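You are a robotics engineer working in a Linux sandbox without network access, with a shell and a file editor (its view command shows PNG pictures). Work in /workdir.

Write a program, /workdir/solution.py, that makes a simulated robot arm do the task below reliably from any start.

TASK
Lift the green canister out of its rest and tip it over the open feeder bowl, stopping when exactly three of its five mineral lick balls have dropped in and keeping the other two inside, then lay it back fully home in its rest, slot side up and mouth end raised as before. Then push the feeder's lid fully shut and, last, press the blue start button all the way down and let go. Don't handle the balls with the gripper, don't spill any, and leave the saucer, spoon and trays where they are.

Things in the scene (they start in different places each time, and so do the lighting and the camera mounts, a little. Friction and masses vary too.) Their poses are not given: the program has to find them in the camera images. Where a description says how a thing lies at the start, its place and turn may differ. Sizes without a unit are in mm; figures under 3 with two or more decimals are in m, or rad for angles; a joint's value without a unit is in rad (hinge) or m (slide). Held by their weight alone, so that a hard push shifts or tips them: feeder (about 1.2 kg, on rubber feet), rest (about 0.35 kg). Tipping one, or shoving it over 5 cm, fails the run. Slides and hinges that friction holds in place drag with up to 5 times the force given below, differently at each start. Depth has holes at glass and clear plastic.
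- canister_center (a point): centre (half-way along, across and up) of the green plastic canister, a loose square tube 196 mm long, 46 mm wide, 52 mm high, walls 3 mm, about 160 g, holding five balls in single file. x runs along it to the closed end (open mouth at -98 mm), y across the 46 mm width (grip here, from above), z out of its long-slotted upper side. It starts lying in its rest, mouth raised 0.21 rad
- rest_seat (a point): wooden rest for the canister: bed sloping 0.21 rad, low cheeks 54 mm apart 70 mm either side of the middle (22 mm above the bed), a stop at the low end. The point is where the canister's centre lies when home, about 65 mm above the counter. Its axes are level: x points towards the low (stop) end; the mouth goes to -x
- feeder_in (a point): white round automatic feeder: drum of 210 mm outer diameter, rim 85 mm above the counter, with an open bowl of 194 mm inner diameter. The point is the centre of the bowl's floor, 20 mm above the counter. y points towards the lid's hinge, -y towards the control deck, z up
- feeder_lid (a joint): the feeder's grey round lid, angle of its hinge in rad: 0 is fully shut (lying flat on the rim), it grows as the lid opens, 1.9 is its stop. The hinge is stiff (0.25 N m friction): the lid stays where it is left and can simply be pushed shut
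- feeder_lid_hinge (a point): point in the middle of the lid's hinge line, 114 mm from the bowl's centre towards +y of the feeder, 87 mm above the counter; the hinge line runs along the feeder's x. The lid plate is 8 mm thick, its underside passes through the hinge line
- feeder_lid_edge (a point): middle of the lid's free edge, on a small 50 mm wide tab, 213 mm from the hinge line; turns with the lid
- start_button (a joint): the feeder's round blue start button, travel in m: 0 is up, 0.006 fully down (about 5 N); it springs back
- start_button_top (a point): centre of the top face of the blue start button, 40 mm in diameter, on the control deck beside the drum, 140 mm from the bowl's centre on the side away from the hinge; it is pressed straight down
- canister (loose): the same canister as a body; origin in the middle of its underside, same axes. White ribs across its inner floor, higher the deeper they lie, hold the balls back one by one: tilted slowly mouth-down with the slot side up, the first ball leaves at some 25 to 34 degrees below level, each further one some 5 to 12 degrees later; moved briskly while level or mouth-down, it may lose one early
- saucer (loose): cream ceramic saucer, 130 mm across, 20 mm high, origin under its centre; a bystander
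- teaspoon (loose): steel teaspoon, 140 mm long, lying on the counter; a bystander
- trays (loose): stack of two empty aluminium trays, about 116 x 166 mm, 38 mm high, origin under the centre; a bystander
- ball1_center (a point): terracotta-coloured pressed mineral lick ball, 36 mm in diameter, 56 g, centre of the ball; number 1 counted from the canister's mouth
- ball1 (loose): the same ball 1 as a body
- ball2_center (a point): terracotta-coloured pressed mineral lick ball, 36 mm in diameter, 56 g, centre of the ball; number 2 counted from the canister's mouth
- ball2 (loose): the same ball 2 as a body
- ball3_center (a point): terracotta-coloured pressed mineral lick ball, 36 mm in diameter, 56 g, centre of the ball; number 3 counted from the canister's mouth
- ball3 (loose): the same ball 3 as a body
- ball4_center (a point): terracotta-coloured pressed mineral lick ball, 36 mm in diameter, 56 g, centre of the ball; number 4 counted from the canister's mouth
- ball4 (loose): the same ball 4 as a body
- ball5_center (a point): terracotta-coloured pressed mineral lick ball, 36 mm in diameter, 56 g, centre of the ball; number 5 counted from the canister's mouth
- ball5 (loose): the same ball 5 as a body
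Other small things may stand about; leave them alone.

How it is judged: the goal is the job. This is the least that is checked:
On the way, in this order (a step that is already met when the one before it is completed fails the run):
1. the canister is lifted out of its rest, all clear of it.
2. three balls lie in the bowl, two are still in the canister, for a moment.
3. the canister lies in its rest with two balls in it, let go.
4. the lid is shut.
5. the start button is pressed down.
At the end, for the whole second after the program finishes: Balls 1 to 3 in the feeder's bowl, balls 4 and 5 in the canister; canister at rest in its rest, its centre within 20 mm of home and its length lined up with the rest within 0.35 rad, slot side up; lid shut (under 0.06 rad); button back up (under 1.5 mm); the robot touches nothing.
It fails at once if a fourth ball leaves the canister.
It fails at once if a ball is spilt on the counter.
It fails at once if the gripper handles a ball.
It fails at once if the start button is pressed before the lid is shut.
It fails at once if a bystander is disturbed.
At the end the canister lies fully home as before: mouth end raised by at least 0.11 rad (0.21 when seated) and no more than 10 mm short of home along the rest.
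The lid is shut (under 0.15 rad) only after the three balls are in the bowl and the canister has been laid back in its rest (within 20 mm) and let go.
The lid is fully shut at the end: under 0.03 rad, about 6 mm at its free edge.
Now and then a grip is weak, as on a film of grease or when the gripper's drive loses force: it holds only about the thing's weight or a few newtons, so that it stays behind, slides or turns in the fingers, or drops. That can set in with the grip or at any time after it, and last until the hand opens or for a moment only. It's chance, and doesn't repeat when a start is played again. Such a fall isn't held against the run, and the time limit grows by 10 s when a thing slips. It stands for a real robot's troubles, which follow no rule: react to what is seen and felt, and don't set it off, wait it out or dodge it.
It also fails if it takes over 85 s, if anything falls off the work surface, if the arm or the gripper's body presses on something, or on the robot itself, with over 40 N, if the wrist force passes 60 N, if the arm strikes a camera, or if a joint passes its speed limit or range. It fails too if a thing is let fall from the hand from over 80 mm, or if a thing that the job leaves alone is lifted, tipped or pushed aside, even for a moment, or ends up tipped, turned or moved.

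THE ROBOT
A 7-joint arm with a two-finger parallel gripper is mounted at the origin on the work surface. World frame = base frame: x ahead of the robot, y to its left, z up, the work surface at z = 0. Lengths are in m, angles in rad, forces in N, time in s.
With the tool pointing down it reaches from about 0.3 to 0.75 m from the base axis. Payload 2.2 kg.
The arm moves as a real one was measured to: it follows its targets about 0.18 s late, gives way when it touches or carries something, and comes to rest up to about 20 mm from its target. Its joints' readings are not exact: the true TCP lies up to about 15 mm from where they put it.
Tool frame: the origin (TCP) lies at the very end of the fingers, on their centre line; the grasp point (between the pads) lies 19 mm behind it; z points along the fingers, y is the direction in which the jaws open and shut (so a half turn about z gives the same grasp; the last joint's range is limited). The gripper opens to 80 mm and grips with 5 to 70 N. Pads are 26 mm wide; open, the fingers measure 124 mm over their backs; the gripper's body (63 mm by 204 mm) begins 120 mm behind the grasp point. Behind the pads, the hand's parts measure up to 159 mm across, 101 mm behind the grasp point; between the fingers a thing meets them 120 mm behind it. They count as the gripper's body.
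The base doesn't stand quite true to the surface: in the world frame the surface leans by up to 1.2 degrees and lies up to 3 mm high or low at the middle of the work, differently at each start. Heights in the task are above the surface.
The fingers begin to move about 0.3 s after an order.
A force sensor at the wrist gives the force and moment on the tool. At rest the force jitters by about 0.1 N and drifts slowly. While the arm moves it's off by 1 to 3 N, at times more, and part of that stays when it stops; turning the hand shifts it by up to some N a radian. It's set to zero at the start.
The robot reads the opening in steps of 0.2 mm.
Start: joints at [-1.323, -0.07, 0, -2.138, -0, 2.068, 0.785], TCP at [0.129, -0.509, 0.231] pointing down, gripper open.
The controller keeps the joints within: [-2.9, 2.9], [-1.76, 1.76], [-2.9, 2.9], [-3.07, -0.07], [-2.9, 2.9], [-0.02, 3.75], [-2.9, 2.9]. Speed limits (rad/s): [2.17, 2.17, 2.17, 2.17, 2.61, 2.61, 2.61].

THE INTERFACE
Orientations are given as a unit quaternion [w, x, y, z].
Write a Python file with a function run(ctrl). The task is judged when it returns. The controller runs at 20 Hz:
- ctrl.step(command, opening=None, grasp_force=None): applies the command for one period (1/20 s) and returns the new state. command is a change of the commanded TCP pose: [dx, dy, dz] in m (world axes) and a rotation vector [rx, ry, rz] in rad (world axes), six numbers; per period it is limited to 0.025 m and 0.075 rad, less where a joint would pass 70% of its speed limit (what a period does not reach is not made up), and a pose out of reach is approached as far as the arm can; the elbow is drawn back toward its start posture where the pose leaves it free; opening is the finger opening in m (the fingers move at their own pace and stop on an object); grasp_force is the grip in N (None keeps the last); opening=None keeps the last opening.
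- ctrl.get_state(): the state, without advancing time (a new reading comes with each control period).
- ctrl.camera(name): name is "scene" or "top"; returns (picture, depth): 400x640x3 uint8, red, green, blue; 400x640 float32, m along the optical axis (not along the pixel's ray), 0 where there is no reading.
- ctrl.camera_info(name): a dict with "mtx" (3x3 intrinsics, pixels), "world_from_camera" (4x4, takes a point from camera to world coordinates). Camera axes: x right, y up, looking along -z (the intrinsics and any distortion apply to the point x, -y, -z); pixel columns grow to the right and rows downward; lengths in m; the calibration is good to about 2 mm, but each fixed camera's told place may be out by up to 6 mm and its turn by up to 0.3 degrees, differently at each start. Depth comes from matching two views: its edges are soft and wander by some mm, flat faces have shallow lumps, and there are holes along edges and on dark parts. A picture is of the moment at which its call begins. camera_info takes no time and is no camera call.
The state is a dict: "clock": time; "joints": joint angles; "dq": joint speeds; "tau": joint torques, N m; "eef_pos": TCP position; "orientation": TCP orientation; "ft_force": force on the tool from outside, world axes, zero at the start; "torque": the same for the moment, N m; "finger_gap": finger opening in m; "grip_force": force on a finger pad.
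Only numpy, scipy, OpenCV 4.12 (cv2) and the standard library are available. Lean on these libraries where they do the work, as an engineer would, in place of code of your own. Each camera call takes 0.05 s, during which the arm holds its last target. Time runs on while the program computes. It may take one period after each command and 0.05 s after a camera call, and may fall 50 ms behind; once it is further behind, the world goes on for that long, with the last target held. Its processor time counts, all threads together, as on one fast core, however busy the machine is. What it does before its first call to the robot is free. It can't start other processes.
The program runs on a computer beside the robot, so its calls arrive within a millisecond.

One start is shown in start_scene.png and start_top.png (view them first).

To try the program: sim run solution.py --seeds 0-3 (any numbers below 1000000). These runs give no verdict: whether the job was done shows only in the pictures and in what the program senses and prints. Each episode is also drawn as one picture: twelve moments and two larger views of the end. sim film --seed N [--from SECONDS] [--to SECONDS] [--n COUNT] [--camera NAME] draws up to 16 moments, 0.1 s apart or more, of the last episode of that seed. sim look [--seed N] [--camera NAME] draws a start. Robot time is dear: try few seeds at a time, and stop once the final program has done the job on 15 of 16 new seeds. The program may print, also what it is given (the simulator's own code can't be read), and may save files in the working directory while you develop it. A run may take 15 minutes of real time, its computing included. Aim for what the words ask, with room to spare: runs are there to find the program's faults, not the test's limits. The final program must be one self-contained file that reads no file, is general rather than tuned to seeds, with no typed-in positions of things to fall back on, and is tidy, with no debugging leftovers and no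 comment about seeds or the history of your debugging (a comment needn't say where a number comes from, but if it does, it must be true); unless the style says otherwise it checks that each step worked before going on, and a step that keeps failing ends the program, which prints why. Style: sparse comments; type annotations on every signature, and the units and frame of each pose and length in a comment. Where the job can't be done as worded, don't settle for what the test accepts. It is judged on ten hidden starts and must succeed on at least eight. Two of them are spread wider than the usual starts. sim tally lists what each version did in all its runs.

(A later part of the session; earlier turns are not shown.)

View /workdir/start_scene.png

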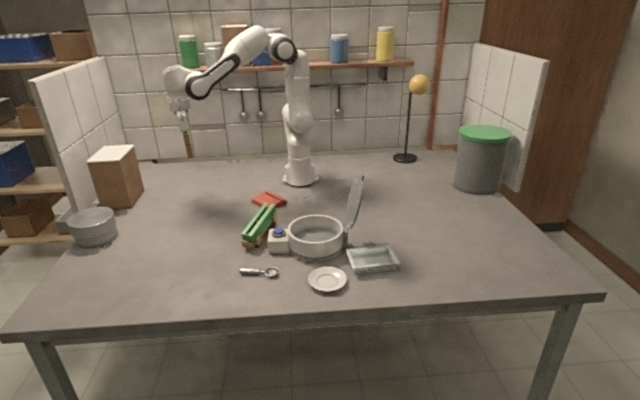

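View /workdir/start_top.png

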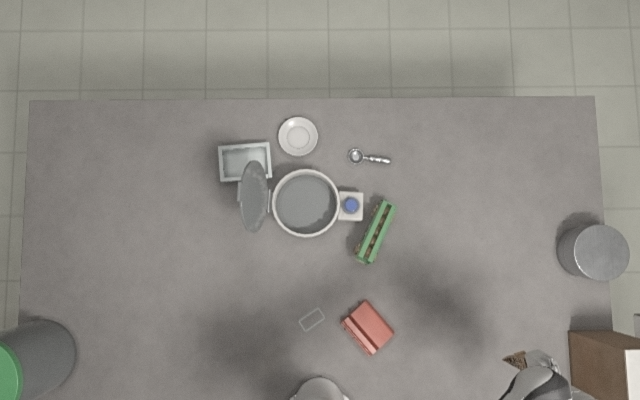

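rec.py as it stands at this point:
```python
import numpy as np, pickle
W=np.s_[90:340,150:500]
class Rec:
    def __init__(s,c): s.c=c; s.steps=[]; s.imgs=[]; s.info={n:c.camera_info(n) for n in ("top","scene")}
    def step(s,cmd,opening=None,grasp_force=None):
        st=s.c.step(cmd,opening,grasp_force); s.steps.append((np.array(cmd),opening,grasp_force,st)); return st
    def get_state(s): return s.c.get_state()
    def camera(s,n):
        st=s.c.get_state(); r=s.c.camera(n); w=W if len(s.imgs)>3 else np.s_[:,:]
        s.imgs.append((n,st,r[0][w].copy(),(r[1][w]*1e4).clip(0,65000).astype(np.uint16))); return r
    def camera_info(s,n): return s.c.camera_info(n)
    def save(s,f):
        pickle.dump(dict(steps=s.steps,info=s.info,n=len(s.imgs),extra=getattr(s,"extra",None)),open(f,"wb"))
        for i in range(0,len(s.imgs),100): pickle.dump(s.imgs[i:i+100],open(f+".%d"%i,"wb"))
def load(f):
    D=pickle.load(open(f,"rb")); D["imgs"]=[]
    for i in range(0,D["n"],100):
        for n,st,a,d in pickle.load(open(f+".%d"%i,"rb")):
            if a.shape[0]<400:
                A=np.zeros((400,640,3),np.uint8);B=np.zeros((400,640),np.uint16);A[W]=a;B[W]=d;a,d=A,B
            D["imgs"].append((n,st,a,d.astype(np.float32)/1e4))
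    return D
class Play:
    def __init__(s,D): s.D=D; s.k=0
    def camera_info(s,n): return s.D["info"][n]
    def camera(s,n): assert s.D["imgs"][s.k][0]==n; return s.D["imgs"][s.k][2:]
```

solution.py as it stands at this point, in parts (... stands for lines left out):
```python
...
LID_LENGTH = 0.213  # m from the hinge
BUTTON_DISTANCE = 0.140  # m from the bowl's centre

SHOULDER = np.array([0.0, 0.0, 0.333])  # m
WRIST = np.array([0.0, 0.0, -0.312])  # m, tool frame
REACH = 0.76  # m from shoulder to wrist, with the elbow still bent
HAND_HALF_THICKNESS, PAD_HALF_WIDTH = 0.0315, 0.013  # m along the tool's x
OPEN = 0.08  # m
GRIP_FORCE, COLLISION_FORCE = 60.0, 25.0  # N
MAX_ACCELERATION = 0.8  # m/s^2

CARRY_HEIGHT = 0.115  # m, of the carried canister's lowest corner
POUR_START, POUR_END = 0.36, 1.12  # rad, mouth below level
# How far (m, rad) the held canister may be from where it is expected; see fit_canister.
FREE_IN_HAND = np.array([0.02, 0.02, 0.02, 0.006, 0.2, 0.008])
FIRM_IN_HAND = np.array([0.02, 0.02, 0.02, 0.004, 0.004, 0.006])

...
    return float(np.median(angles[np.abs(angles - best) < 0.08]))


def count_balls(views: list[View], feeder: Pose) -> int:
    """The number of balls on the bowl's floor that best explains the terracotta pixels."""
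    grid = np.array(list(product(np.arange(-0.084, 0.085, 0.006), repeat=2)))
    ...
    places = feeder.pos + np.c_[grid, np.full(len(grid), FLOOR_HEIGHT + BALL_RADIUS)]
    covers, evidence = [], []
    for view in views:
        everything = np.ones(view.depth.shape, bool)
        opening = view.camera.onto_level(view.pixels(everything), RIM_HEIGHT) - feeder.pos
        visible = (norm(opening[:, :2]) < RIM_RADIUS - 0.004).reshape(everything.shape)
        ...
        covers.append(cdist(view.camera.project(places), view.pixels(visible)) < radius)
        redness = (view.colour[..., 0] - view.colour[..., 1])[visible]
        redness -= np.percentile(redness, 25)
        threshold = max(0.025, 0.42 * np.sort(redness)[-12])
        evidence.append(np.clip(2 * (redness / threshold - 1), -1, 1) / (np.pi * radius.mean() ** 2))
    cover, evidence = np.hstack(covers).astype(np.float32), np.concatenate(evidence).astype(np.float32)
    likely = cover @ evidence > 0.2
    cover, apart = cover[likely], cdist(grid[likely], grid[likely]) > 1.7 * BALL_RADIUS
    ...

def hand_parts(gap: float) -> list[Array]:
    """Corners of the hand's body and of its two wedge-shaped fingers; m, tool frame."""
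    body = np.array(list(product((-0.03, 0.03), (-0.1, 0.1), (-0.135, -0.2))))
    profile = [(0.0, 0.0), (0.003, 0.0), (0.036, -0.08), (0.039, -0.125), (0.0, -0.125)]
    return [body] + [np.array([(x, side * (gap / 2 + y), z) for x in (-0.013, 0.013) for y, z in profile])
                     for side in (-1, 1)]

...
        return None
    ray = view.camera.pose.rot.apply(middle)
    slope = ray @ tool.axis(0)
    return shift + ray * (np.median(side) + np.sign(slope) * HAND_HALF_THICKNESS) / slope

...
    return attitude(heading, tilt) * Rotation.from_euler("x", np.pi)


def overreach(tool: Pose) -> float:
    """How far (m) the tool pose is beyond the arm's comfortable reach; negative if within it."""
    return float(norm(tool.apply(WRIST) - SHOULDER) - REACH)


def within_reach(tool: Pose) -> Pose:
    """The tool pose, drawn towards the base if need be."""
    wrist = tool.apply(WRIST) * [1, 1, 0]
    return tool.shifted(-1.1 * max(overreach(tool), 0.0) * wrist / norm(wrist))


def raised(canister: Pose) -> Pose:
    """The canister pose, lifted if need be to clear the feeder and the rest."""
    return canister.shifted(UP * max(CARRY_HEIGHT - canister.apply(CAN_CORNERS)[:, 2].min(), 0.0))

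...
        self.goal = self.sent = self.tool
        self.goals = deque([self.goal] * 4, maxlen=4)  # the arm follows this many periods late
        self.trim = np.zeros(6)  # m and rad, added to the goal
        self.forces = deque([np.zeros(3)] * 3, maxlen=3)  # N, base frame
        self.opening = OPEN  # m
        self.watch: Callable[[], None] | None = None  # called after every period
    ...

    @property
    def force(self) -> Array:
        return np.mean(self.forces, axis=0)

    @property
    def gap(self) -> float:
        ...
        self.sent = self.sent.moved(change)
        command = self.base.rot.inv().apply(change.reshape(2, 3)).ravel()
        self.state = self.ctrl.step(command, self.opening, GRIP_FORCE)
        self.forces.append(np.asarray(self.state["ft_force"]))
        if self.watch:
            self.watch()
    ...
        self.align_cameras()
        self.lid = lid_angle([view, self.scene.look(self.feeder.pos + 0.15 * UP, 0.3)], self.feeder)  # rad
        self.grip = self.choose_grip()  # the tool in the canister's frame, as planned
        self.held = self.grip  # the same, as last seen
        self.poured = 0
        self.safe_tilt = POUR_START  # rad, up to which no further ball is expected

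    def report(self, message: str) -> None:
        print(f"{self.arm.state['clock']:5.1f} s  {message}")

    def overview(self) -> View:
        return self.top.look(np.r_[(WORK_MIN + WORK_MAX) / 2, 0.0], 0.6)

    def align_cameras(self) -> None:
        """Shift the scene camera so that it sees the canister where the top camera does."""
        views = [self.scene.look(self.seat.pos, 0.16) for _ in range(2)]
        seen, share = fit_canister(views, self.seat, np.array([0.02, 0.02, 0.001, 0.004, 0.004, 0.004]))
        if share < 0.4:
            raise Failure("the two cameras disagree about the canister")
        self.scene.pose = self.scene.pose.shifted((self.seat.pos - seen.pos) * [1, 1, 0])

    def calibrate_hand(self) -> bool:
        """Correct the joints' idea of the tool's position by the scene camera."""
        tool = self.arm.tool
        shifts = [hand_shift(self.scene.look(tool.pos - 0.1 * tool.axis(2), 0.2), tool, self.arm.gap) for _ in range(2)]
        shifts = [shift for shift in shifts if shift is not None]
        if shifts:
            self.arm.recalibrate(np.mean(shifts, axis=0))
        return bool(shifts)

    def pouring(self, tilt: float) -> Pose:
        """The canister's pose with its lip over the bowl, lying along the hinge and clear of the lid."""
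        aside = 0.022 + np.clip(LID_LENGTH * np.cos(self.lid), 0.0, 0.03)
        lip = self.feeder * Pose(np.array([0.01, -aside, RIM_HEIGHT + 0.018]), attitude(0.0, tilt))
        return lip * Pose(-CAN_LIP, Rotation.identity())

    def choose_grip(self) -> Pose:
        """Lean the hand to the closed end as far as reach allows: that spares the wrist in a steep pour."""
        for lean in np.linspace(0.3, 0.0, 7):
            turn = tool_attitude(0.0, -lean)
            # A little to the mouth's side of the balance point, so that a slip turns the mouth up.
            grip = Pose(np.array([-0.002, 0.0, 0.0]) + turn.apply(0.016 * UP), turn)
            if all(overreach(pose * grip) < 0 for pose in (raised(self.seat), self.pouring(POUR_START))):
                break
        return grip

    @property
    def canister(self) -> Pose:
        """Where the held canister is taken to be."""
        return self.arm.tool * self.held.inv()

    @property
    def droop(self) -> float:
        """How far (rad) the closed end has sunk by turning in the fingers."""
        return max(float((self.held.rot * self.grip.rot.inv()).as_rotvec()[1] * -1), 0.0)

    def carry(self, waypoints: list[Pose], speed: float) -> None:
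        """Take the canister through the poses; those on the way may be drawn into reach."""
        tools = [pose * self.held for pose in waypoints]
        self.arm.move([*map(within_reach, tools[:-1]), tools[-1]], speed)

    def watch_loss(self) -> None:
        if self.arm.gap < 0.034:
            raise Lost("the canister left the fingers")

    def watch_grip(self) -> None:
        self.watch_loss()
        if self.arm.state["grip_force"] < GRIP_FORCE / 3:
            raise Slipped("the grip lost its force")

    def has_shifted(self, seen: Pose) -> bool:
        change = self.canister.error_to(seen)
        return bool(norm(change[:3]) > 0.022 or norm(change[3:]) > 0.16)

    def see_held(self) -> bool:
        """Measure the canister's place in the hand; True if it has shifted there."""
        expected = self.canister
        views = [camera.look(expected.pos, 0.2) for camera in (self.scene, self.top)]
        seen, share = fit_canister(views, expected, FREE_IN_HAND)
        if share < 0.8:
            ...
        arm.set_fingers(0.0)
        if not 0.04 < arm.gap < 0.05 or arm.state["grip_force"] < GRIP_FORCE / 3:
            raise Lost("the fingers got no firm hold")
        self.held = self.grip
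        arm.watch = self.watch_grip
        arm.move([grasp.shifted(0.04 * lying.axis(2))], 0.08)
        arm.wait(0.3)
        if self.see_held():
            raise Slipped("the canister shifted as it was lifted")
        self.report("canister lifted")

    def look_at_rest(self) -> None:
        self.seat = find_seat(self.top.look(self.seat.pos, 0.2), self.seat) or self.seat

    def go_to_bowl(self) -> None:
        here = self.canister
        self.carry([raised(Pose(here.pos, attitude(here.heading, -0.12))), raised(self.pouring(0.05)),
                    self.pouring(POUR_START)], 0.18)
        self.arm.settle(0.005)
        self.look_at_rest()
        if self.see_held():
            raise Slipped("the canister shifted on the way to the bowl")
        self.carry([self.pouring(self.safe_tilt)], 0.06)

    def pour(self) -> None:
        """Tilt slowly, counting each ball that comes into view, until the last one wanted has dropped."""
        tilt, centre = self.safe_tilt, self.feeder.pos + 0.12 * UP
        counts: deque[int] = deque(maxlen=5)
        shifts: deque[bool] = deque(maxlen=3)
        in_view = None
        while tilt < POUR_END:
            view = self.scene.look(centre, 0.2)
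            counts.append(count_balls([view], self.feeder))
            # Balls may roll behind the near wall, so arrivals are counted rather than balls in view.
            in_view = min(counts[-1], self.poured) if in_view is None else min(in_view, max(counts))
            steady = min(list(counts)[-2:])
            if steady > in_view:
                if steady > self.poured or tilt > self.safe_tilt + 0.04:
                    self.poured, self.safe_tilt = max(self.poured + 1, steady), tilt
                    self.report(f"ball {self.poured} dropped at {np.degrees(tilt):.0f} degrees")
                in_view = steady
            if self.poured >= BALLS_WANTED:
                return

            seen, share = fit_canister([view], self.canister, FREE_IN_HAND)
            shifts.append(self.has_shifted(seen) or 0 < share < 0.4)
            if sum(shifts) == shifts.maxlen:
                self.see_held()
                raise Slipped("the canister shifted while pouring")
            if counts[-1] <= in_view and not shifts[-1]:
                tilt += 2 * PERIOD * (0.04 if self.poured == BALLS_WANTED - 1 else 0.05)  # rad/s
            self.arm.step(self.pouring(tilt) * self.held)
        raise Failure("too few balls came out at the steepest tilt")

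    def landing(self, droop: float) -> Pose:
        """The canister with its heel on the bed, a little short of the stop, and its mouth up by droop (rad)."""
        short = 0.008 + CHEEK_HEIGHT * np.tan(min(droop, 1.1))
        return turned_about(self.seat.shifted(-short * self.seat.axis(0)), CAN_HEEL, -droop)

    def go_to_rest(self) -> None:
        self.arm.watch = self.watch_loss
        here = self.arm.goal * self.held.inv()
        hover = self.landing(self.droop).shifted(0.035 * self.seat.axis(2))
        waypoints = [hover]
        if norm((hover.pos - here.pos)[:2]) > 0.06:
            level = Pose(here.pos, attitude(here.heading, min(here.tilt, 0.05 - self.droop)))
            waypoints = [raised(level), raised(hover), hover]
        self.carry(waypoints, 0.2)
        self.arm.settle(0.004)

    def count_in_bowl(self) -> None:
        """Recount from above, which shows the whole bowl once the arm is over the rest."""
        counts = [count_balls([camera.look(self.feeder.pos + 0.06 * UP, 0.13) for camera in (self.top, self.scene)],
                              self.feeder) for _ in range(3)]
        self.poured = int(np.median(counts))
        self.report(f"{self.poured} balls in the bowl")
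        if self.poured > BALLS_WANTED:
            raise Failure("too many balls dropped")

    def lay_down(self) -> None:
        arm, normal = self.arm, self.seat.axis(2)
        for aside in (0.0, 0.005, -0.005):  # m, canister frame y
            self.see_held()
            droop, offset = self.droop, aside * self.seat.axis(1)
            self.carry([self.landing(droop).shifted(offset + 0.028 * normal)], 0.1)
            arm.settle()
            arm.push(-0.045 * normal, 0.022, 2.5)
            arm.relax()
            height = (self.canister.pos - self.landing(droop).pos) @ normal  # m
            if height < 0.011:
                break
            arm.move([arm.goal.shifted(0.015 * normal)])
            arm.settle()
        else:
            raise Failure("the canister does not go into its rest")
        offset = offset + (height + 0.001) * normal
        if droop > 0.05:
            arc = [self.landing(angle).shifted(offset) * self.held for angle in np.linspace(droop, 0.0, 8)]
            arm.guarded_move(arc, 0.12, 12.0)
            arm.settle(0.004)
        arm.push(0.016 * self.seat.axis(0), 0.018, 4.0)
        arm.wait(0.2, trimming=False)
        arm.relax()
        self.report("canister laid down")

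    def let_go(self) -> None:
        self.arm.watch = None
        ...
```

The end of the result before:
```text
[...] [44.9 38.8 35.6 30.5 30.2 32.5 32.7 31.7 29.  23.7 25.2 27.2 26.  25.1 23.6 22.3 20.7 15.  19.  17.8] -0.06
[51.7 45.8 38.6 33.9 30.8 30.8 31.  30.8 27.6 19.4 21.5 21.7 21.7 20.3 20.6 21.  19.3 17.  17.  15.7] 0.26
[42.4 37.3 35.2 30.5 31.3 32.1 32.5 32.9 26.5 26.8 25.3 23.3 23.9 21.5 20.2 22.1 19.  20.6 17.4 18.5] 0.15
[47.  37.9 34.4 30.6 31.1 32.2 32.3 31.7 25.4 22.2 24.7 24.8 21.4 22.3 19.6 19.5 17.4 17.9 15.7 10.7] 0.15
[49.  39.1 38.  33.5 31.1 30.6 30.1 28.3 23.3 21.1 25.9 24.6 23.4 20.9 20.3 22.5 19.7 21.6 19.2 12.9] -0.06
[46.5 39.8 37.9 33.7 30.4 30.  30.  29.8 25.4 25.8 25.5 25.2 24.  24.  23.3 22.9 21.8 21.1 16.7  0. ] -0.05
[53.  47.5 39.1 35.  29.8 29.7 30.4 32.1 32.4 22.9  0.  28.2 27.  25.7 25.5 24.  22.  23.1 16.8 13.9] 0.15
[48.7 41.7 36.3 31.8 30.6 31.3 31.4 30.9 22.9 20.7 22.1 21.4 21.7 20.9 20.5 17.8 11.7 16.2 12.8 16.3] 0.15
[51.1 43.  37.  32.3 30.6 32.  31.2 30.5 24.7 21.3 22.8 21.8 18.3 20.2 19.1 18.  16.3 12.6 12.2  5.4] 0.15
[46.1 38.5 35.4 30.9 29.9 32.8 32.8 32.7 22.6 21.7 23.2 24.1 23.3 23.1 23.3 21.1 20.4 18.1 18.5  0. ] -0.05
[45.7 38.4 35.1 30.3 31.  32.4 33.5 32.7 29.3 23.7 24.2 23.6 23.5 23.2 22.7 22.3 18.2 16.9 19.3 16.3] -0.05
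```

```bash
cd /workdir; python3 - <<'E'
s=open("solution.py").read()
def rep(a,b):
    global s
    assert s.count(a)==1,(s.count(a),a); s=s.replace(a,b)
def between(a,b,new):
    global s
    i=s.index(a); j=s.index(b,i); s=s[:i]+new+s[j:]
between("SHOULDER =","OPEN =",'''SHOULDER = np.array([0.0, 0.0, 0.333])  # m
WRIST_BEHIND, WRIST_ASIDE = 0.312, 0.088  # m, from the TCP along and across the tool's z
REACH = 0.68  # m from shoulder to wrist, with the elbow still bent
HAND_SIDE, PAD_HALF_WIDTH = 0.026, 0.013  # m, tool x: the body's flat side, the pads' edge
''')
rep("HAND_HALF_THICKNESS","HAND_SIDE")
rep("product((-0.03, 0.03), (-0.1, 0.1)","product((-HAND_SIDE, HAND_SIDE), (-0.1, 0.1)")
rep("for x in (-0.013, 0.013)","for x in (-PAD_HALF_WIDTH, PAD_HALF_WIDTH)")
between("def overreach","def raised",'''def overreach(tool: Pose) -> float:
    """How far (m) the tool pose is beyond the arm's comfortable reach; negative if within it."""
    x, y, z = tool.local(SHOULDER)
    return float(np.hypot(np.hypot(x, y) - WRIST_ASIDE, z + WRIST_BEHIND) - REACH)


def within_reach(tool: Pose) -> Pose:
    """The tool pose, drawn towards the base if need be."""
    outwards = tool.pos * [1, 1, 0]
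    return tool.shifted(-1.1 * max(overreach(tool), 0.0) * outwards / norm(outwards))


''')
between("def count_balls","    grid = np",'''def bowl_redness(view: View, feeder: Pose) -> Array:
    """Red less green at each pixel that looks into the bowl; NaN elsewhere and where something is in the way."""
    pixels = view.pixels(np.ones(view.depth.shape, bool))
    opening = norm((view.camera.onto_level(pixels, RIM_HEIGHT) - feeder.pos)[:, :2]) < RIM_RADIUS - 0.004
    clear = opening.reshape(view.depth.shape) & ~grown(view.points[..., 2] > RIM_HEIGHT + 0.015, 2)
    return np.where(clear, view.colour[..., 0] - view.colour[..., 1], np.nan)


def count_balls(views: list[View], feeder: Pose) -> int:
    """The number of balls on the bowl's floor that best explains the terracotta pixels."""
''')
between("        everything = np.ones","        threshold = max(0.025",'''        redness = bowl_redness(view, feeder)
        clear = np.isfinite(redness)
        if clear.sum() < 100:
            continue
        radius = BALL_RADIUS * view.camera.focal[0] / view.camera.pose.local(places)[:, 2:]
        covers.append(cdist(view.camera.project(places), view.pixels(clear)) < radius)
        redness = redness[clear] - np.percentile(redness[clear], 25)
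''')
rep("    cover, evidence = np.hstack","    if not covers:\n        return 0\n    cover, evidence = np.hstack")
rep("self.forces = deque([np.zeros(3)] * 3, maxlen=3)  # N, base frame","self.wrenches = deque([np.zeros(6)] * 3, maxlen=3)  # N and N m, base frame")
rep("        return np.mean(self.forces, axis=0)\n","""        return np.mean(self.wrenches, axis=0)[:3]

    @property
    def moment(self) -> Array:
        return np.mean(self.wrenches, axis=0)[3:]
""")
rep('self.forces.append(np.asarray(self.state["ft_force"]))','self.wrenches.append(np.r_[self.state["ft_force"], self.state["torque"]])')
rep("self.safe_tilt = POUR_START  # rad, up to which no further ball is expected","self.steepest = 0.0  # rad, the greatest tilt so far")
between("        self.held = self.grip\n        arm.watch","    def landing",'''        self.held = self.grip
        self.lift(lying)

    def lift(self, lying: Pose) -> None:
        arm, normal = self.arm, lying.axis(2)
        arm.watch = self.watch_grip
        try:
            arm.move([(lying * self.grip).shifted(0.04 * normal)], 0.08)
            arm.settle(0.004)
            if self.see_held():
                raise Slipped("the canister did not rise with the hand")
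        except Slipped as trouble:
            arm.watch = self.watch_loss
            arm.push((lying * self.grip).pos - arm.goal.pos - 0.001 * normal, 0.04, 7.0)
            raise Lost(str(trouble)) from trouble
        if self.is_home(lying):
            # Fingers that closed off centre have taken the rest along, less the play between its cheeks.
            aside = lying.local(self.canister.pos)[1]
            self.seat = self.seat.shifted((aside - np.clip(aside, -0.004, 0.004)) * self.seat.axis(1))
        self.report("canister lifted")

    def look_at_rest(self) -> None:
        """Follow the rest if it has clearly moved."""
        seen = find_seat(self.top.look(self.seat.pos, 0.2), self.seat)
        if seen is not None:
            change = self.seat.error_to(seen)
            if norm(change[:3]) > 0.007 or norm(change[3:]) > 0.06:
                self.seat = seen

    def go_to_bowl(self) -> None:
        here = self.canister
        self.carry([raised(Pose(here.pos, attitude(here.heading, -0.12))), raised(self.pouring(0.05)),
                    self.pouring(POUR_START)], 0.18)
        self.arm.settle(0.005)
        self.look_at_rest()
        if self.see_held():
            raise Slipped("the canister shifted on the way to the bowl")

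    def pour(self) -> None:
        """Tilt slowly until the last ball wanted has dropped, or a ball is overdue and may have been missed.

        A ball can bounce behind the near wall at once, so every stir in a quiet bowl counts as a ball.
        """
        tilt = last_drop = max(POUR_START, self.steepest - 0.06)
        overdue = max(self.steepest, FIRST_BALL) + BALL_SPACING
        self.carry([self.pouring(tilt)], 0.06)
        self.arm.settle(0.004)
        counts, stirs, shifts = deque([0] * 3, maxlen=3), deque([False] * 3, maxlen=3), deque([False] * 3, maxlen=3)
        redness = np.nan
        while tilt < overdue:
            view = self.scene.look(self.feeder.pos + 0.12 * UP, 0.2)
            before, redness = redness, bowl_redness(view, self.feeder)
            stirs.append(np.sum(np.abs(redness - before) > 0.025) >= 10)
            counts.append(count_balls([view], self.feeder))
            total = max(self.poured + int(stirs[-1] and tilt > last_drop + 0.035), min(counts))
            if total > self.poured:
                self.poured, last_drop, overdue = total, tilt, tilt + BALL_SPACING
                self.report(f"ball {total} dropped at {np.degrees(tilt):.0f} degrees")
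            if self.poured >= BALLS_WANTED:
                return

            seen, share = fit_canister([view], self.canister, FREE_IN_HAND)
            shifts.append(self.has_shifted(seen) or 0 < share < 0.4)
            if all(shifts):
                self.see_held()
                raise Slipped("the canister shifted while pouring")
            if not any(stirs) and not shifts[-1]:
                rate = 0.04 if self.poured == BALLS_WANTED - 1 else 0.055  # rad/s
                tilt += rate * 2 * PERIOD  # a picture and a step take a period each
            if tilt > POUR_END:
                raise Failure("too few balls came out at the steepest tilt")
            self.steepest = max(self.steepest, tilt)
            self.arm.step(self.pouring(tilt) * self.held)

''')
rep("POUR_START, POUR_END = 0.36, 1.12  # rad, mouth below level\n","POUR_START, POUR_END = 0.36, 1.12  # rad, mouth below level\nFIRST_BALL, BALL_SPACING = 0.44, 0.2  # rad: the first ball's least tilt, a long wait for the next\n")
between("        counts = [count_balls([camera","        self.report(f\"{self.poured} balls",'''        pairs = [[camera.look(self.feeder.pos + 0.06 * UP, 0.13) for camera in (self.top, self.scene)] for _ in range(3)]
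        count = int(np.median([count_balls(views, self.feeder) for views in pairs]))
        pixel = self.top.pose.local(self.feeder.pos + RIM_HEIGHT * UP)[2] / self.top.focal[0]  # m
        in_view = np.isfinite(bowl_redness(pairs[0][0], self.feeder)).sum() * pixel ** 2 / (np.pi * RIM_RADIUS ** 2)
        self.poured = count if in_view > 0.8 else max(count, self.poured)
''')
between("    def lay_down","        self.report(\"canister laid",'''    def lay_down(self) -> None:
        arm, (along, left, normal) = self.arm, self.seat.rot.as_matrix().T
        self.see_held()
        droop, offset = self.droop, np.zeros(3)
        for _ in range(5):
            self.carry([self.landing(droop).shifted(offset + 0.028 * normal)], 0.1)
            arm.settle()
            unloaded = arm.moment
            arm.push(-0.045 * normal, 0.022, 2.5)
            roll = (arm.moment - unloaded) @ along
            arm.relax()
            height = (self.canister.pos - self.landing(droop).pos) @ normal  # m
            if height < 0.011:
                break
            # It stands on a cheek, the roll moment telling which, or on the stop.
            offset = offset - 0.004 * np.sign(roll) * left - 0.002 * along
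        else:
            raise Failure("the canister does not go into its rest")
        arc = [self.landing(angle).shifted(offset + (height + 0.001) * normal) for angle in np.linspace(droop, 0.0, 8)]
        if droop > 0.05:
            arm.guarded_move([pose * self.held for pose in arc], 0.12, 12.0)
            arm.settle(0.004)
        arm.push((0.016 - offset @ along) * along, 0.018, 4.0)
        arm.wait(0.2, trimming=False)
        arm.relax()
''')
open("solution.py","w").write(s)
E
rm data/r_* data/ex*; sim run dev.py --seeds 0-3; sim run dev.py --seeds 6
```

```text
seed 0: ran (51.0 s, 0.05 s of it while the program computed)
  peaks (forces smoothed over 0.04 s; joint_speed as a share of its limit): {'wrist_N': 17.15, 'joint_speed': 0.54}
  printed:
       lid 1.79
    489735 seat [ 457 -275] -0.15 feeder [499 220] -0.21 lid 1.79 lean 0.3
       cal [3 8 2]
       held 7.7 False [ 7 -3 -2 -1 -1 -4]
       home [0 0 0] [0 0 0]
      7.5 s  canister lifted
       seat [-1  3  0  0  0  2]
       held 11.7 False [-3  3  3 -2  0 -4]
     16.1 s  ball 1 dropped at 32 degrees
     19.4 s  ball 2 dropped at 40 degrees
     22.9 s  ball 3 dropped at 47 degrees
     27.5 s  3 balls in the bowl
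       held 27.9 False [ 10  -1   0  -4   0 -10]
       push 30.3 0.0005 [-2.4  0.2  1.8] [ 430 -272   57]
       push 31.2 None [-2.6 -0.1  1. ] [ 441 -273   54]
     31.5 s  canister laid down
       home [ 2  2 -1] [ 0  0 -7]
     34.8 s  canister home
       push 42.5 0.0249 [-6.2 -1.1 13.2] [484 159 101]
       lid 0.04
     43.4 s  lid shut
       cal [-3 -1  0]
       push 48.3 0.0065 [-7.9 -1.7 11.1] [478  82  83]
     49.7 s  button pressed, 7 mm of travel felt
       counts 00000000000000000000000000000000000111111111111111111111111111111112222222222222222222222222222222222223333
       qmin [-1.32 -0.2  -0.22 -2.6  -0.69  1.51  0.1 ] qmax [ 0.54  0.65  0.38 -1.41  0.13  2.74  1.95]
seed 1: ran (58.8 s)
  peaks (forces smoothed over 0.04 s; joint_speed as a share of its limit): {'wrist_N': 15.17, 'joint_speed': 0.6}
  printed:
       lid 1.644
    494475 seat [ 557 -134] -0.14 feeder [565 132] 0.18 lid 1.64 lean 0.3
       cal [-7 14  3]
       push 6.9 None [ 1.   0.7 -1. ] [ 544 -134   52]
      6.9 s  the grip lost its force
       cal [ 1  2 -2]
       held 15.8 False [ 4 -2  0 -2 -1 -3]
       home [1 3 0] [ -2 -11 -12]
     15.8 s  canister lifted
       seat [-2  2  0  0  0  2]
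       held 18.8 False [  0  -5   8  -4   0 -22]
     23.4 s  ball 1 dropped at 31 degrees
     27.4 s  ball 2 dropped at 41 degrees
     31.8 s  ball 3 dropped at 49 degrees
     35.3 s  3 balls in the bowl
       held 35.7 False [  6  -2   3  -6  -2 -24]
       push 38.1 0.0009 [-0.   1.9  0.8] [ 533 -131   61]
       push 39.1 None [-0.5  2.2 -1. ] [ 546 -133   58]
     39.4 s  canister laid down
       home [ 4  2 -2] [ -5 -32  -7]
     42.2 s  canister home
       push 49.5 0.0256 [-3.1  2.6 12.6] [575  71 101]
       lid 0.044
     50.4 s  lid shut
       cal [-3 -1 -5]
       push 56.1 0.0072 [-4.2  1.9 11.4] [593  -3  78]
     57.5 s  button pressed, 7 mm of travel felt
       counts 0000000000000000000000000000000001111111111111111111111111111111111111111111222222222222222222222222222222222222222222333
       qmin [-1.32 -0.17 -0.11 -2.39 -0.14  1.39  0.3 ] qmax [ 0.36  0.91  0.39 -1.05  0.1   2.96  1.19]
seed 2: ran (48.2 s)
  peaks (forces smoothed over 0.04 s; joint_speed as a share of its limit): {'wrist_N': 16.54, 'joint_speed': 0.59}
  printed:
       lid 1.718
    478354 seat [ 572 -220] -0.32 feeder [511  60] -0.17 lid 1.72 lean 0.25
       cal [5 7 2]
       held 7.5 False [ 7 -6 -1  4  2  7]
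       home [0 0 0] [0 0 0]
      7.3 s  canister lifted
       seat [ 0  0  0  0  0 15]
       held 10.4 False [ 0 -1  4  4 -3 28]
     14.3 s  ball 1 dropped at 31 degrees
     17.6 s  ball 2 dropped at 39 degrees
     21.6 s  ball 3 dropped at 46 degrees
     25.0 s  3 balls in the bowl
       held 25.4 False [ 6 -5 -1  1 -4 16]
       push 28.0 0.0014 [-0.7  1.   0.6] [ 546 -215   56]
       push 28.9 None [-1.2  0.8  0.2] [ 557 -218   54]
     29.2 s  canister laid down
       home [ 3 -1  1] [ -4 -14  41]
     32.1 s  canister home
       push 39.4 0.0227 [-5.8 -0.4 12.2] [498  -1 101]
       lid 0.046
     40.3 s  lid shut
       cal [-4 -3 -1]
       push 45.5 0.0065 [-5.5  1.  11.2] [492 -79  82]
     46.9 s  button pressed, 7 mm of travel felt
       counts 0000000000000000000000000000000011111111111111111111111111111111122223222222222222222222222222222222222223333
       qmin [-1.32 -0.28 -0.12 -2.64 -0.48  1.46  0.41] qmax [ 0.25  0.91  0.35 -1.04  0.05  3.02  1.49]
seed 3: ran (51.7 s)
  peaks (forces smoothed over 0.04 s; joint_speed as a share of its limit): {'wrist_N': 16.01, 'joint_speed': 0.43}
  printed:
       lid 1.591
    468949 seat [ 492 -259] -0.03 feeder [516  93] 0.02 lid 1.59 lean 0.3
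       cal [2 3 0]
       held 7.8 False [ 7 -1 -1  1 -2 -4]
       home [0 0 0] [0 0 0]
      7.7 s  canister lifted
       seat [ 0  3  0  0  0 11]
       held 11.1 False [ 2 -2  5  0 -9 -4]
     15.1 s  ball 1 dropped at 31 degrees
     18.7 s  ball 2 dropped at 39 degrees
     22.6 s  ball 3 dropped at 47 degrees
     26.5 s  3 balls in the bowl
       held 26.9 False [  8   2   0  -1 -11 -10]
       push 28.6 0.0001 [-0.7  0.3  0.8] [ 469 -256   78]
       push 31.4 0.0019 [-1.   0.6  0.1] [ 467 -262   58]
       push 32.4 None [-1.6  0.1 -0.6] [ 483 -264   53]
     32.6 s  canister laid down
       home [ 4 -3  0] [ 0 13  6]
     35.6 s  canister home
       push 42.8 0.0264 [-5.   0.  11.9] [517  31  99]
       lid 0.03
     43.6 s  lid shut
       cal [-5 -2  0]
       push 49.0 0.0059 [-5.6  0.5 11. ] [524 -47  79]
     50.4 s  button pressed, 6 mm of travel felt
       counts 000000000000000000000000000000000111111111111111111111111111111111111122222222222222222222222222222222222223333
       qmin [-1.32 -0.27 -0.17 -2.61 -0.25  1.53  0.02] qmax [ 0.3   0.67  0.35 -1.46  0.07  3.02  1.35]
seed 0 drawn, picture: /workdir/pics/film_20_0.png
seed 1 drawn, picture: /workdir/pics/film_20_1.png
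seed 2 drawn, picture: /workdir/pics/film_20_2.png
seed 3 drawn, picture: /workdir/pics/film_20_3.png
4 run
seed 6: ran (62.55 s)
  peaks (forces smoothed over 0.04 s; joint_speed as a share of its limit): {'wrist_N': 15.7, 'joint_speed': 0.6}
  printed:
       lid 1.819
    528343 seat [ 519 -352] -0.06 feeder [437 232] -0.05 lid 1.82 lean 0.25
       cal [-3  2 -1]
       push 6.8 None [-1.6 -1.1 -0.2] [ 508 -352   53]
      6.8 s  the grip lost its force
       cal [ 1  1 -1]
       held 17.8 False [  4  -2  -1  -3  -3 -10]
       home [0 4 1] [ -1 -13  -6]
     17.7 s  canister lifted
       seat [ 0  3  0  0  0 24]
       held 22.2 False [-9  2  6 -7 -8 -8]
     26.6 s  ball 1 dropped at 32 degrees
     29.9 s  ball 2 dropped at 41 degrees
     34.0 s  ball 3 dropped at 48 degrees
     39.0 s  3 balls in the bowl
       held 39.4 False [  6  -1   2 -10 -12 -19]
       push 41.7 0.0001 [-2.   0.4  1.1] [ 497 -350   60]
       push 42.6 None [-1.9 -0.1 -0.7] [ 510 -351   56]
     42.9 s  canister laid down
       home [5 3 2] [ -1 -14   6]
     46.4 s  canister home
       push 54.0 0.027 [-4.9  1.7 12.7] [433 171 100]
       lid 0.054
     54.9 s  lid shut
       cal [-9 -5  2]
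       push 59.9 0.008 [-6.8 -1.2 11.2] [439  93  83]
     61.2 s  button pressed, 8 mm of travel felt
       counts 000000000000000000000000000000000000011111111111111111111111111111111122221111111111111111111111111111111111112333
       qmin [-1.32 -0.29 -0.27 -2.67 -0.76  1.41  0.06] qmax [ 0.59  0.96  0.45 -0.94  0.09  2.86  1.94]
seed 6 drawn, picture: /workdir/pics/film_21_6.png
1 run
```

View /workdir/pics/film_21_6.png

```bash
cd /workdir; python3 - <<'E'
from rec import *
for f in ("494475","528343"):
    D=load(f"data/r_{f}.pkl")
    print([(round(s["clock"],2),round(s["grip_force"],1),round(s["finger_gap"]*1000,1),round(s["eef_pos"][2]*1000),round(s["ft_force"][2],1)) for _,_,_,s in D["steps"] if 5.3<s["clock"]<7.4])
E
sim run dev.py --seeds 8-15 | grep -v -e "   push" -e "   lid" -e drawn -e printed -e counts
```

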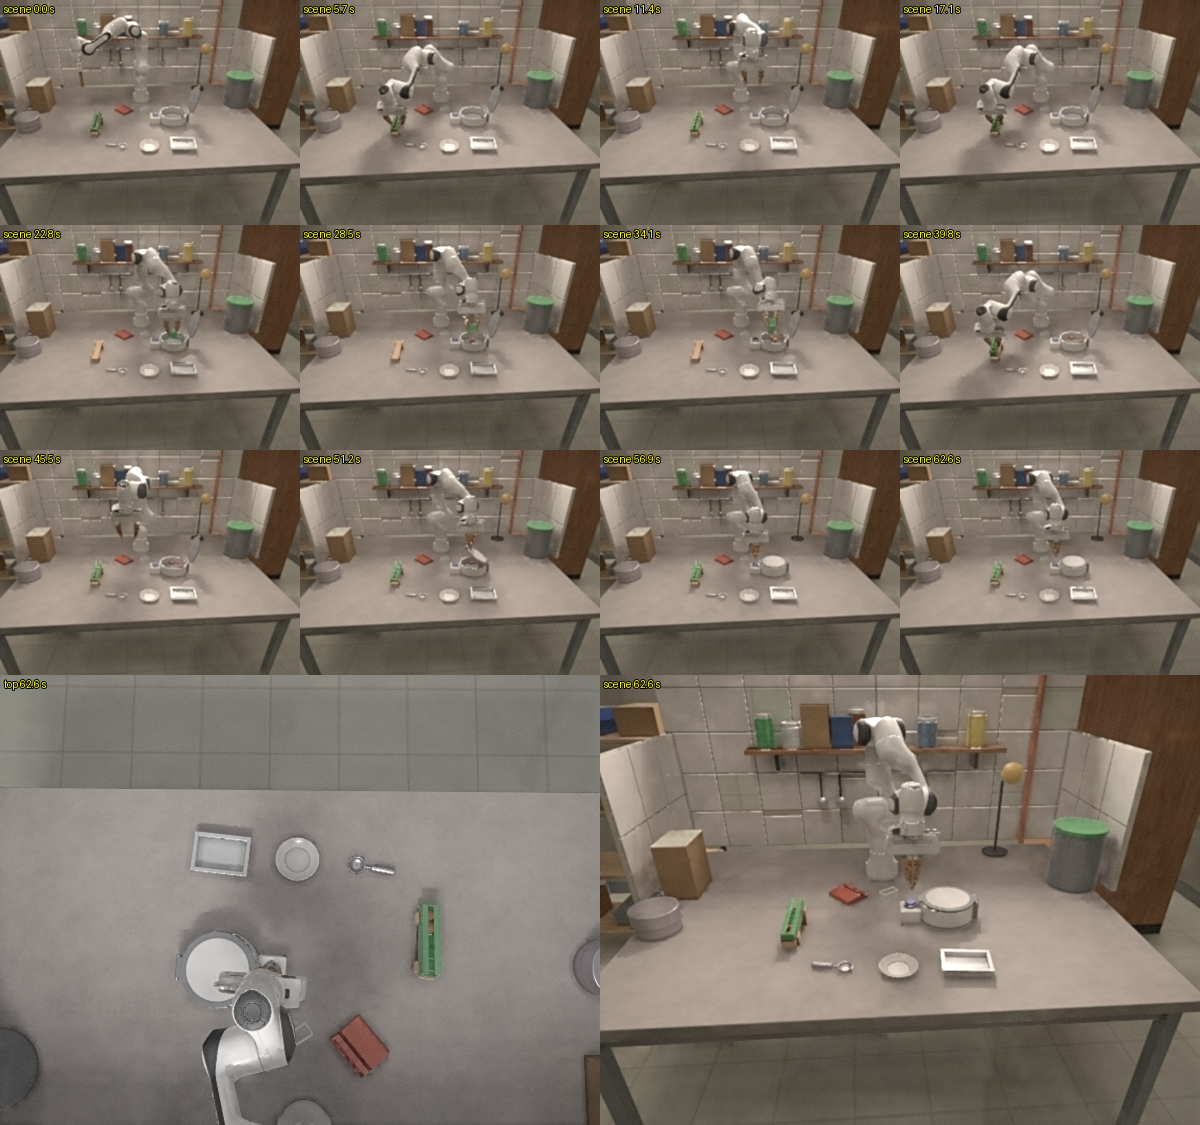

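```text
[(5.35, 0.0, 80.0, 54, np.float64(-0.4)), (5.4, 0.0, 80.0, 54, np.float64(-0.4)), (5.45, 0.0, 80.0, 54, np.float64(-0.5)), (5.5, 0.0, 80.0, 53, np.float64(-0.6)), (5.55, 0.0, 80.0, 52, np.float64(-0.6)), (5.6, 0.0, 80.0, 52, np.float64(-0.8)), (5.65, 0.0, 80.0, 51, np.float64(-1.1)), (5.7, 0.0, 80.0, 51, np.float64(-0.8)), (5.75, 0.0, 80.0, 51, np.float64(-0.5)), (5.8, 0.0, 80.0, 51, np.float64(-0.5)), (5.85, 0.0, 80.0, 51, np.float64(-0.4)), (5.9, 0.0, 80.0, 51, np.float64(-0.4)), (5.95, 0.0, 80.0, 51, np.float64(-0.7)), (6.0, 0.0, 80.0, 51, np.float64(-0.3)), (6.05, 0.0, 80.0, 51, np.float64(-0.4)), (6.1, 0.0, 80.0, 51, np.float64(-0.3)), (6.15, 0.0, 80.0, 51, np.float64(-0.5)), (6.2, 0.0, 77.8, 51, np.float64(-0.3)), (6.25, 0.0, 73.9, 51, np.float64(-0.3)), (6.3, 0.0, 69.2, 51, np.float64(-0.6)), (6.35, 0.0, 64.3, 51, np.float64(-0.8)), (6.4, 0.0, 59.4, 51, np.float64(-0.4)), (6.45, 1.1, 54.3, 51, np.float64(-1.0)), (6.5, 0.9, 49.4, 51, np.float64(-1.4)), (6.55, 48.8, 44.7, 50, np.float64(6.5)), (6.6, 59.3, 44.5, 51, np.float64(-0.4)), (6.65, 59.3, 44.5, 51, np.float64(-1.6)), (6.7, 59.3, 44.5, 51, np.float64(-0.8)), (6.75, 17.4, 45.1, 51, np.float64(-0.2)), (6.8, 12.7, 45.5, 51, np.float64(-1.1)), (6.85, 12.2, 45.5, 51, np.float64(-0.9)), (6.9, 12.1, 45.5, 51, np.float64(-1.0)), (6.95, 12.1, 45.5, 51, np.float64(-0.9)), (7.0, 12.1, 45.5, 51, np.float64(-0.6)), (7.05, 12.1, 45.5, 51, np.float64(-0.8)), (7.1, 12.1, 45.5, 51, np.float64(-0.5)), (7.15, 12.1, 45.5, 51, np.float64(-0.3)), (7.2, 12.1, 45.5, 51, np.float64(-0.4)), (7.25, 12.1, 45.5, 50, np.float64(-0.4)), (7.3, 0.0, 47.6, 50, np.float64(-1.2)), (7.35, 0.0, 51.5, 50, np.float64(-0.2))]
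[(5.35, 0.0, 80.0, 57, np.float64(0.2)), (5.4, 0.0, 80.0, 56, np.float64(0.5)), (5.45, 0.0, 80.0, 56, np.float64(0.7)), (5.5, 0.0, 80.0, 56, np.float64(0.8)), (5.55, 0.0, 80.0, 56, np.float64(1.0)), (5.6, 0.0, 80.0, 56, np.float64(0.6)), (5.65, 0.0, 80.0, 56, np.float64(0.7)), (5.7, 0.0, 80.0, 56, np.float64(0.7)), (5.75, 0.0, 80.0, 56, np.float64(0.7)), (5.8, 0.0, 80.0, 56, np.float64(0.5)), (5.85, 0.0, 80.0, 56, np.float64(0.7)), (5.9, 0.0, 80.0, 56, np.float64(0.4)), (5.95, 0.0, 80.0, 56, np.float64(0.4)), (6.0, 0.0, 77.8, 56, np.float64(0.4)), (6.05, 0.0, 73.9, 56, np.float64(0.7)), (6.1, 0.0, 69.2, 56, np.float64(0.6)), (6.15, 0.0, 64.3, 56, np.float64(0.7)), (6.2, 0.0, 59.4, 56, np.float64(0.6)), (6.25, 0.9, 54.3, 56, np.float64(0.5)), (6.3, 0.8, 49.4, 56, np.float64(-0.7)), (6.35, 40.4, 44.5, 56, np.float64(2.4)), (6.4, 59.6, 44.3, 56, np.float64(-0.1)), (6.45, 59.6, 44.3, 56, np.float64(-0.8)), (6.5, 59.6, 44.3, 56, np.float64(-1.1)), (6.55, 33.5, 44.3, 56, np.float64(-1.4)), (6.6, 6.5, 45.7, 56, np.float64(-0.5)), (6.65, 4.4, 45.9, 56, np.float64(-0.3)), (6.7, 4.1, 45.9, 56, np.float64(-0.4)), (6.75, 4.1, 45.9, 56, np.float64(-0.3)), (6.8, 4.1, 45.9, 56, np.float64(-0.1)), (6.85, 4.1, 46.1, 56, np.float64(-0.2)), (6.9, 4.1, 46.1, 56, np.float64(-0.0)), (6.95, 4.1, 46.1, 56, np.float64(0.1)), (7.0, 4.1, 46.1, 56, np.float64(0.0)), (7.05, 4.1, 45.9, 56, np.float64(-0.2)), (7.1, 4.1, 45.9, 56, np.float64(-0.1)), (7.15, 4.1, 45.9, 56, np.float64(-0.0)), (7.2, 4.1, 45.9, 56, np.float64(-0.1)), (7.25, 0.0, 48.0, 56, np.float64(0.1)), (7.3, 0.0, 52.1, 56, np.float64(1.2)), (7.35, 0.0, 56.8, 56, np.float64(0.8))]
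seed 8: ran (60.6 s)
  peaks (forces smoothed over 0.04 s; joint_speed as a share of its limit): {'wrist_N': 15.14, 'joint_speed': 0.55}
    513223 seat [ 499 -257] -0.43 feeder [534 134] 0.11 lid 1.8 lean 0.3
       cal [-6  6  4]
      6.8 s  the grip lost its force
       cal [0 0 2]
       held 17.5 False [ 2 -8 -3 -5 -3 -8]
       home [ 0  3 -1] [  5  11 -26]
     17.4 s  canister lifted
       seat [  1  -2   0   0   0 -13]
       held 21.1 False [ -6   0   7  -7  -4 -20]
     24.8 s  ball 1 dropped at 30 degrees
     27.9 s  ball 2 dropped at 38 degrees
     32.5 s  ball 3 dropped at 47 degrees
     36.6 s  3 balls in the bowl
       held 37.0 False [  4  -7  -1  -8  -6 -22]
     40.5 s  canister laid down
       home [ 7 -1 -2] [ -3  -7 -18]
     43.6 s  canister home
     52.0 s  lid shut
       cal [-3 -2 -4]
     59.3 s  button pressed, 9 mm of travel felt
       qmin [-1.32 -0.14 -0.17 -2.45 -0.15  1.43  0.44] qmax [ 0.39  0.82  0.38 -1.2   0.07  2.94  1.38]
seed 9: ran (52.7 s)
  peaks (forces smoothed over 0.04 s; joint_speed as a share of its limit): {'wrist_N': 16.94, 'joint_speed': 0.57}
    500619 seat [ 509 -289] -0.48 feeder [571 224] 0.1 lid 1.74 lean 0.3
       cal [3 4 3]
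       held 7.5 False [ 3 -9 -2  2 -2  4]
       home [0 0 0] [0 0 0]
      7.5 s  canister lifted
       seat [  0  -1   0   0   0 -13]
       held 11.8 False [-3 -4  6  3 -6  7]
     15.9 s  ball 1 dropped at 31 degrees
     19.4 s  ball 2 dropped at 40 degrees
     23.5 s  ball 3 dropped at 48 degrees
     28.2 s  3 balls in the bowl
       held 28.6 False [  7  -7   1  -2 -10  -4]
     33.4 s  canister laid down
       home [ 6 -2  1] [-19 -38  20]
     36.6 s  canister home
     45.2 s  lid shut
       cal [-5 -1 -1]
     51.4 s  button pressed, 8 mm of travel felt
       qmin [-1.32 -0.07 -0.18 -2.27 -0.42  1.35  0.5 ] qmax [ 0.54  0.89  0.35 -1.06  0.08  2.88  1.48]
seed 10: ran (69.7 s)
  peaks (forces smoothed over 0.04 s; joint_speed as a share of its limit): {'wrist_N': 16.29, 'joint_speed': 0.45}
    527356 seat [ 395 -293] -0.24 feeder [599 134] -0.15 lid 1.71 lean 0.3
       cal [ 3  3 -2]
       held 6.9 False [ 8 -5 -3 -3 -1 -7]
       home [0 0 0] [0 0 0]
      6.8 s  canister lifted
       seat [-1  4  0  0  0 22]
       held 10.9 False [ 2 -3 -1 -3  0 -6]
     15.7 s  ball 1 dropped at 32 degrees
     19.1 s  ball 2 dropped at 40 degrees
     22.7 s  ball 3 dropped at 47 degrees
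     27.2 s  3 balls in the bowl
       held 27.6 False [ 12  -3  -4  -4   0 -10]
     31.2 s  canister laid down
       home [-7  2  2] [ -1  -3 -20]
       cal [0 0 1]
       held 41.1 False [  9  -4   0  -5  -5 -12]
       home [-7  2  2] [ -1  -3 -20]
     41.0 s  canister lifted
       seat [-2  5  0  0  0  1]
       held 46.7 False [ 11  -4   0  -7  -7 -17]
     49.8 s  canister laid down
       home [-1  1  1] [ 2 10  0]
     53.0 s  canister home
     61.6 s  lid shut
       cal [-4  3 -6]
     68.4 s  button pressed, 8 mm of travel felt
       qmin [-1.32 -0.13 -0.23 -2.3  -0.43  1.54  0.14] qmax [ 0.39  0.76  0.29 -1.17  0.07  2.84  1.53]
seed 11: ran (52.3 s)
  peaks (forces smoothed over 0.04 s; joint_speed as a share of its limit): {'wrist_N': 16.46, 'joint_speed': 0.44}
    468011 seat [ 448 -407] 0.11 feeder [483 118] -0.19 lid 1.61 lean 0.3
       cal [-10   4   7]
       held 7.8 False [ 2 -3 -1 -3  0 -6]
       home [0 0 0] [0 0 0]
      7.8 s  canister lifted
       seat [-1  1  0  0  0  0]
       held 12.0 False [-10   0   5  -4  -8  -8]
     16.6 s  ball 1 dropped at 32 degrees
     20.1 s  ball 2 dropped at 40 degrees
     23.6 s  ball 3 dropped at 47 degrees
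     28.4 s  3 balls in the bowl
       held 28.8 False [ 3  0 -1 -6 -8 -8]
     34.0 s  canister laid down
       home [ 5 -3  1] [-1  8  3]
     37.2 s  canister home
     44.8 s  lid shut
       cal [-5  3 -4]
     51.0 s  button pressed, 7 mm of travel felt
       qmin [-1.32 -0.25 -0.21 -2.63 -0.65  1.5  -0.22] qmax [ 0.34  0.8   0.37 -1.28  0.06  2.89  1.72]
seed 12: ran (52.86 s, 0.06 s of it while the program computed)
  peaks (forces smoothed over 0.04 s; joint_speed as a share of its limit): {'wrist_N': 17.28, 'joint_speed': 0.57}
    473439 seat [ 596 -277] 0.09 feeder [552 259] -0.14 lid 1.67 lean 0.15
       cal [-4  7  0]
       held 7.5 False [ 4 -4  0  3 -1 -6]
       home [0 0 0] [0 0 0]
      7.5 s  canister lifted
       seat [ -1   0   0   0   0 -15]
       held 11.7 False [-9  2  4 -2 -6 -4]
     16.2 s  ball 1 dropped at 32 degrees
     19.6 s  ball 2 dropped at 40 degrees
     23.6 s  ball 3 dropped at 47 degrees
     28.2 s  3 balls in the bowl
       held 28.7 False [  7  -3  -2   2  -6 -16]
     34.0 s  canister laid down
       home [ 5 -4  2] [-1  6  9]
     37.4 s  canister home
     45.6 s  lid shut
       cal [-5  0 -1]
     51.6 s  button pressed, 7 mm of travel felt
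       qmin [-1.32 -0.06 -0.14 -2.36 -1.13  1.51  0.01] qmax [ 0.64  0.9   0.29 -1.06  0.05  2.8   2.31]
seed 13: ran (51.3 s)
  peaks (forces smoothed over 0.04 s; joint_speed as a share of its limit): {'wrist_N': 16.33, 'joint_speed': 0.44}
    522060 seat [ 512 -224] 0.09 feeder [446 206] -0.11 lid 1.6 lean 0.3
       cal [1 6 5]
       held 8.0 False [ 3 -5 -1 10 -1 -4]
       home [0 0 0] [0 0 0]
      7.9 s  canister lifted
       seat [-1 -1  0  0  0 17]
       held 11.7 False [-5 -3  5  7 -5 -5]
     15.9 s  ball 1 dropped at 32 degrees
     19.1 s  ball 2 dropped at 40 degrees
     22.9 s  ball 3 dropped at 47 degrees
     27.1 s  3 balls in the bowl
       held 27.4 False [ 5 -4 -1 15 -7 -9]
     32.5 s  canister laid down
       home [ 5 -4  0] [ 0  5 12]
     35.7 s  canister home
     43.5 s  lid shut
       cal [-5  0 -2]
     50.0 s  button pressed, 7 mm of travel felt
       qmin [-1.32 -0.32 -0.2  -2.71 -0.59  1.46 -0.04] qmax [ 0.5   0.72  0.37 -1.39  0.09  2.81  1.78]
seed 14: ran (52.75 s)
  peaks (forces smoothed over 0.04 s; joint_speed as a share of its limit): {'wrist_N': 16.28, 'joint_speed': 0.49}
    490300 seat [ 459 -317] -0.19 feeder [585  92] 0.14 lid 1.72 lean 0.3
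       cal [-4 11  7]
       held 7.7 False [ 5 -6 -2  2 -2  1]
       home [0 0 0] [0 0 0]
      7.5 s  canister lifted
       seat [  1  -1   0   0   0 -14]
       held 11.5 False [-6 -7 10  3 -8  3]
     15.6 s  ball 1 dropped at 31 degrees
     19.1 s  ball 2 dropped at 39 degrees
     22.6 s  ball 3 dropped at 46 degrees
     27.0 s  3 balls in the bowl
       held 27.4 False [  7  -4   0   4 -10   3]
     33.1 s  canister laid down
       home [ 5 -6  0] [ 1  7 13]
     36.2 s  canister home
     44.3 s  lid shut
       cal [-6  1 -6]
     51.5 s  button pressed, 7 mm of travel felt
       qmin [-1.32 -0.08 -0.19 -2.32 -0.21  1.47  0.13] qmax [ 0.31  0.74  0.32 -1.19  0.06  2.93  1.23]
seed 15: ran (50.85 s)
  peaks (forces smoothed over 0.04 s; joint_speed as a share of its limit): {'wrist_N': 16.82, 'joint_speed': 0.64}
    474265 seat [ 579 -205] -0.2 feeder [593 170] -0.19 lid 1.72 lean 0.25
       cal [-2  9  0]
       held 7.5 False [ 6 -5 -2  0 -2 -2]
       home [0 0 0] [0 0 0]
      7.4 s  canister lifted
       seat [ 0 -1  0  0  0  2]
       held 10.8 False [ 1  4  4  0 -1  9]
     15.2 s  ball 1 dropped at 31 degrees
     18.8 s  ball 2 dropped at 40 degrees
     22.6 s  ball 3 dropped at 47 degrees
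     26.4 s  3 balls in the bowl
       held 26.9 False [ 8 -3 -1 -3 -2 -2]
     31.9 s  canister laid down
       home [ 5 -3  0] [-1 -3 17]
     35.0 s  canister home
     43.4 s  lid shut
       cal [-4 -3 -4]
     49.5 s  button pressed, 7 mm of travel felt
       qmin [-1.32 -0.09 -0.1  -2.28 -0.67  1.37  0.32] qmax [ 0.46  0.97  0.33 -0.93  0.09  2.84  1.78]
8 run
```

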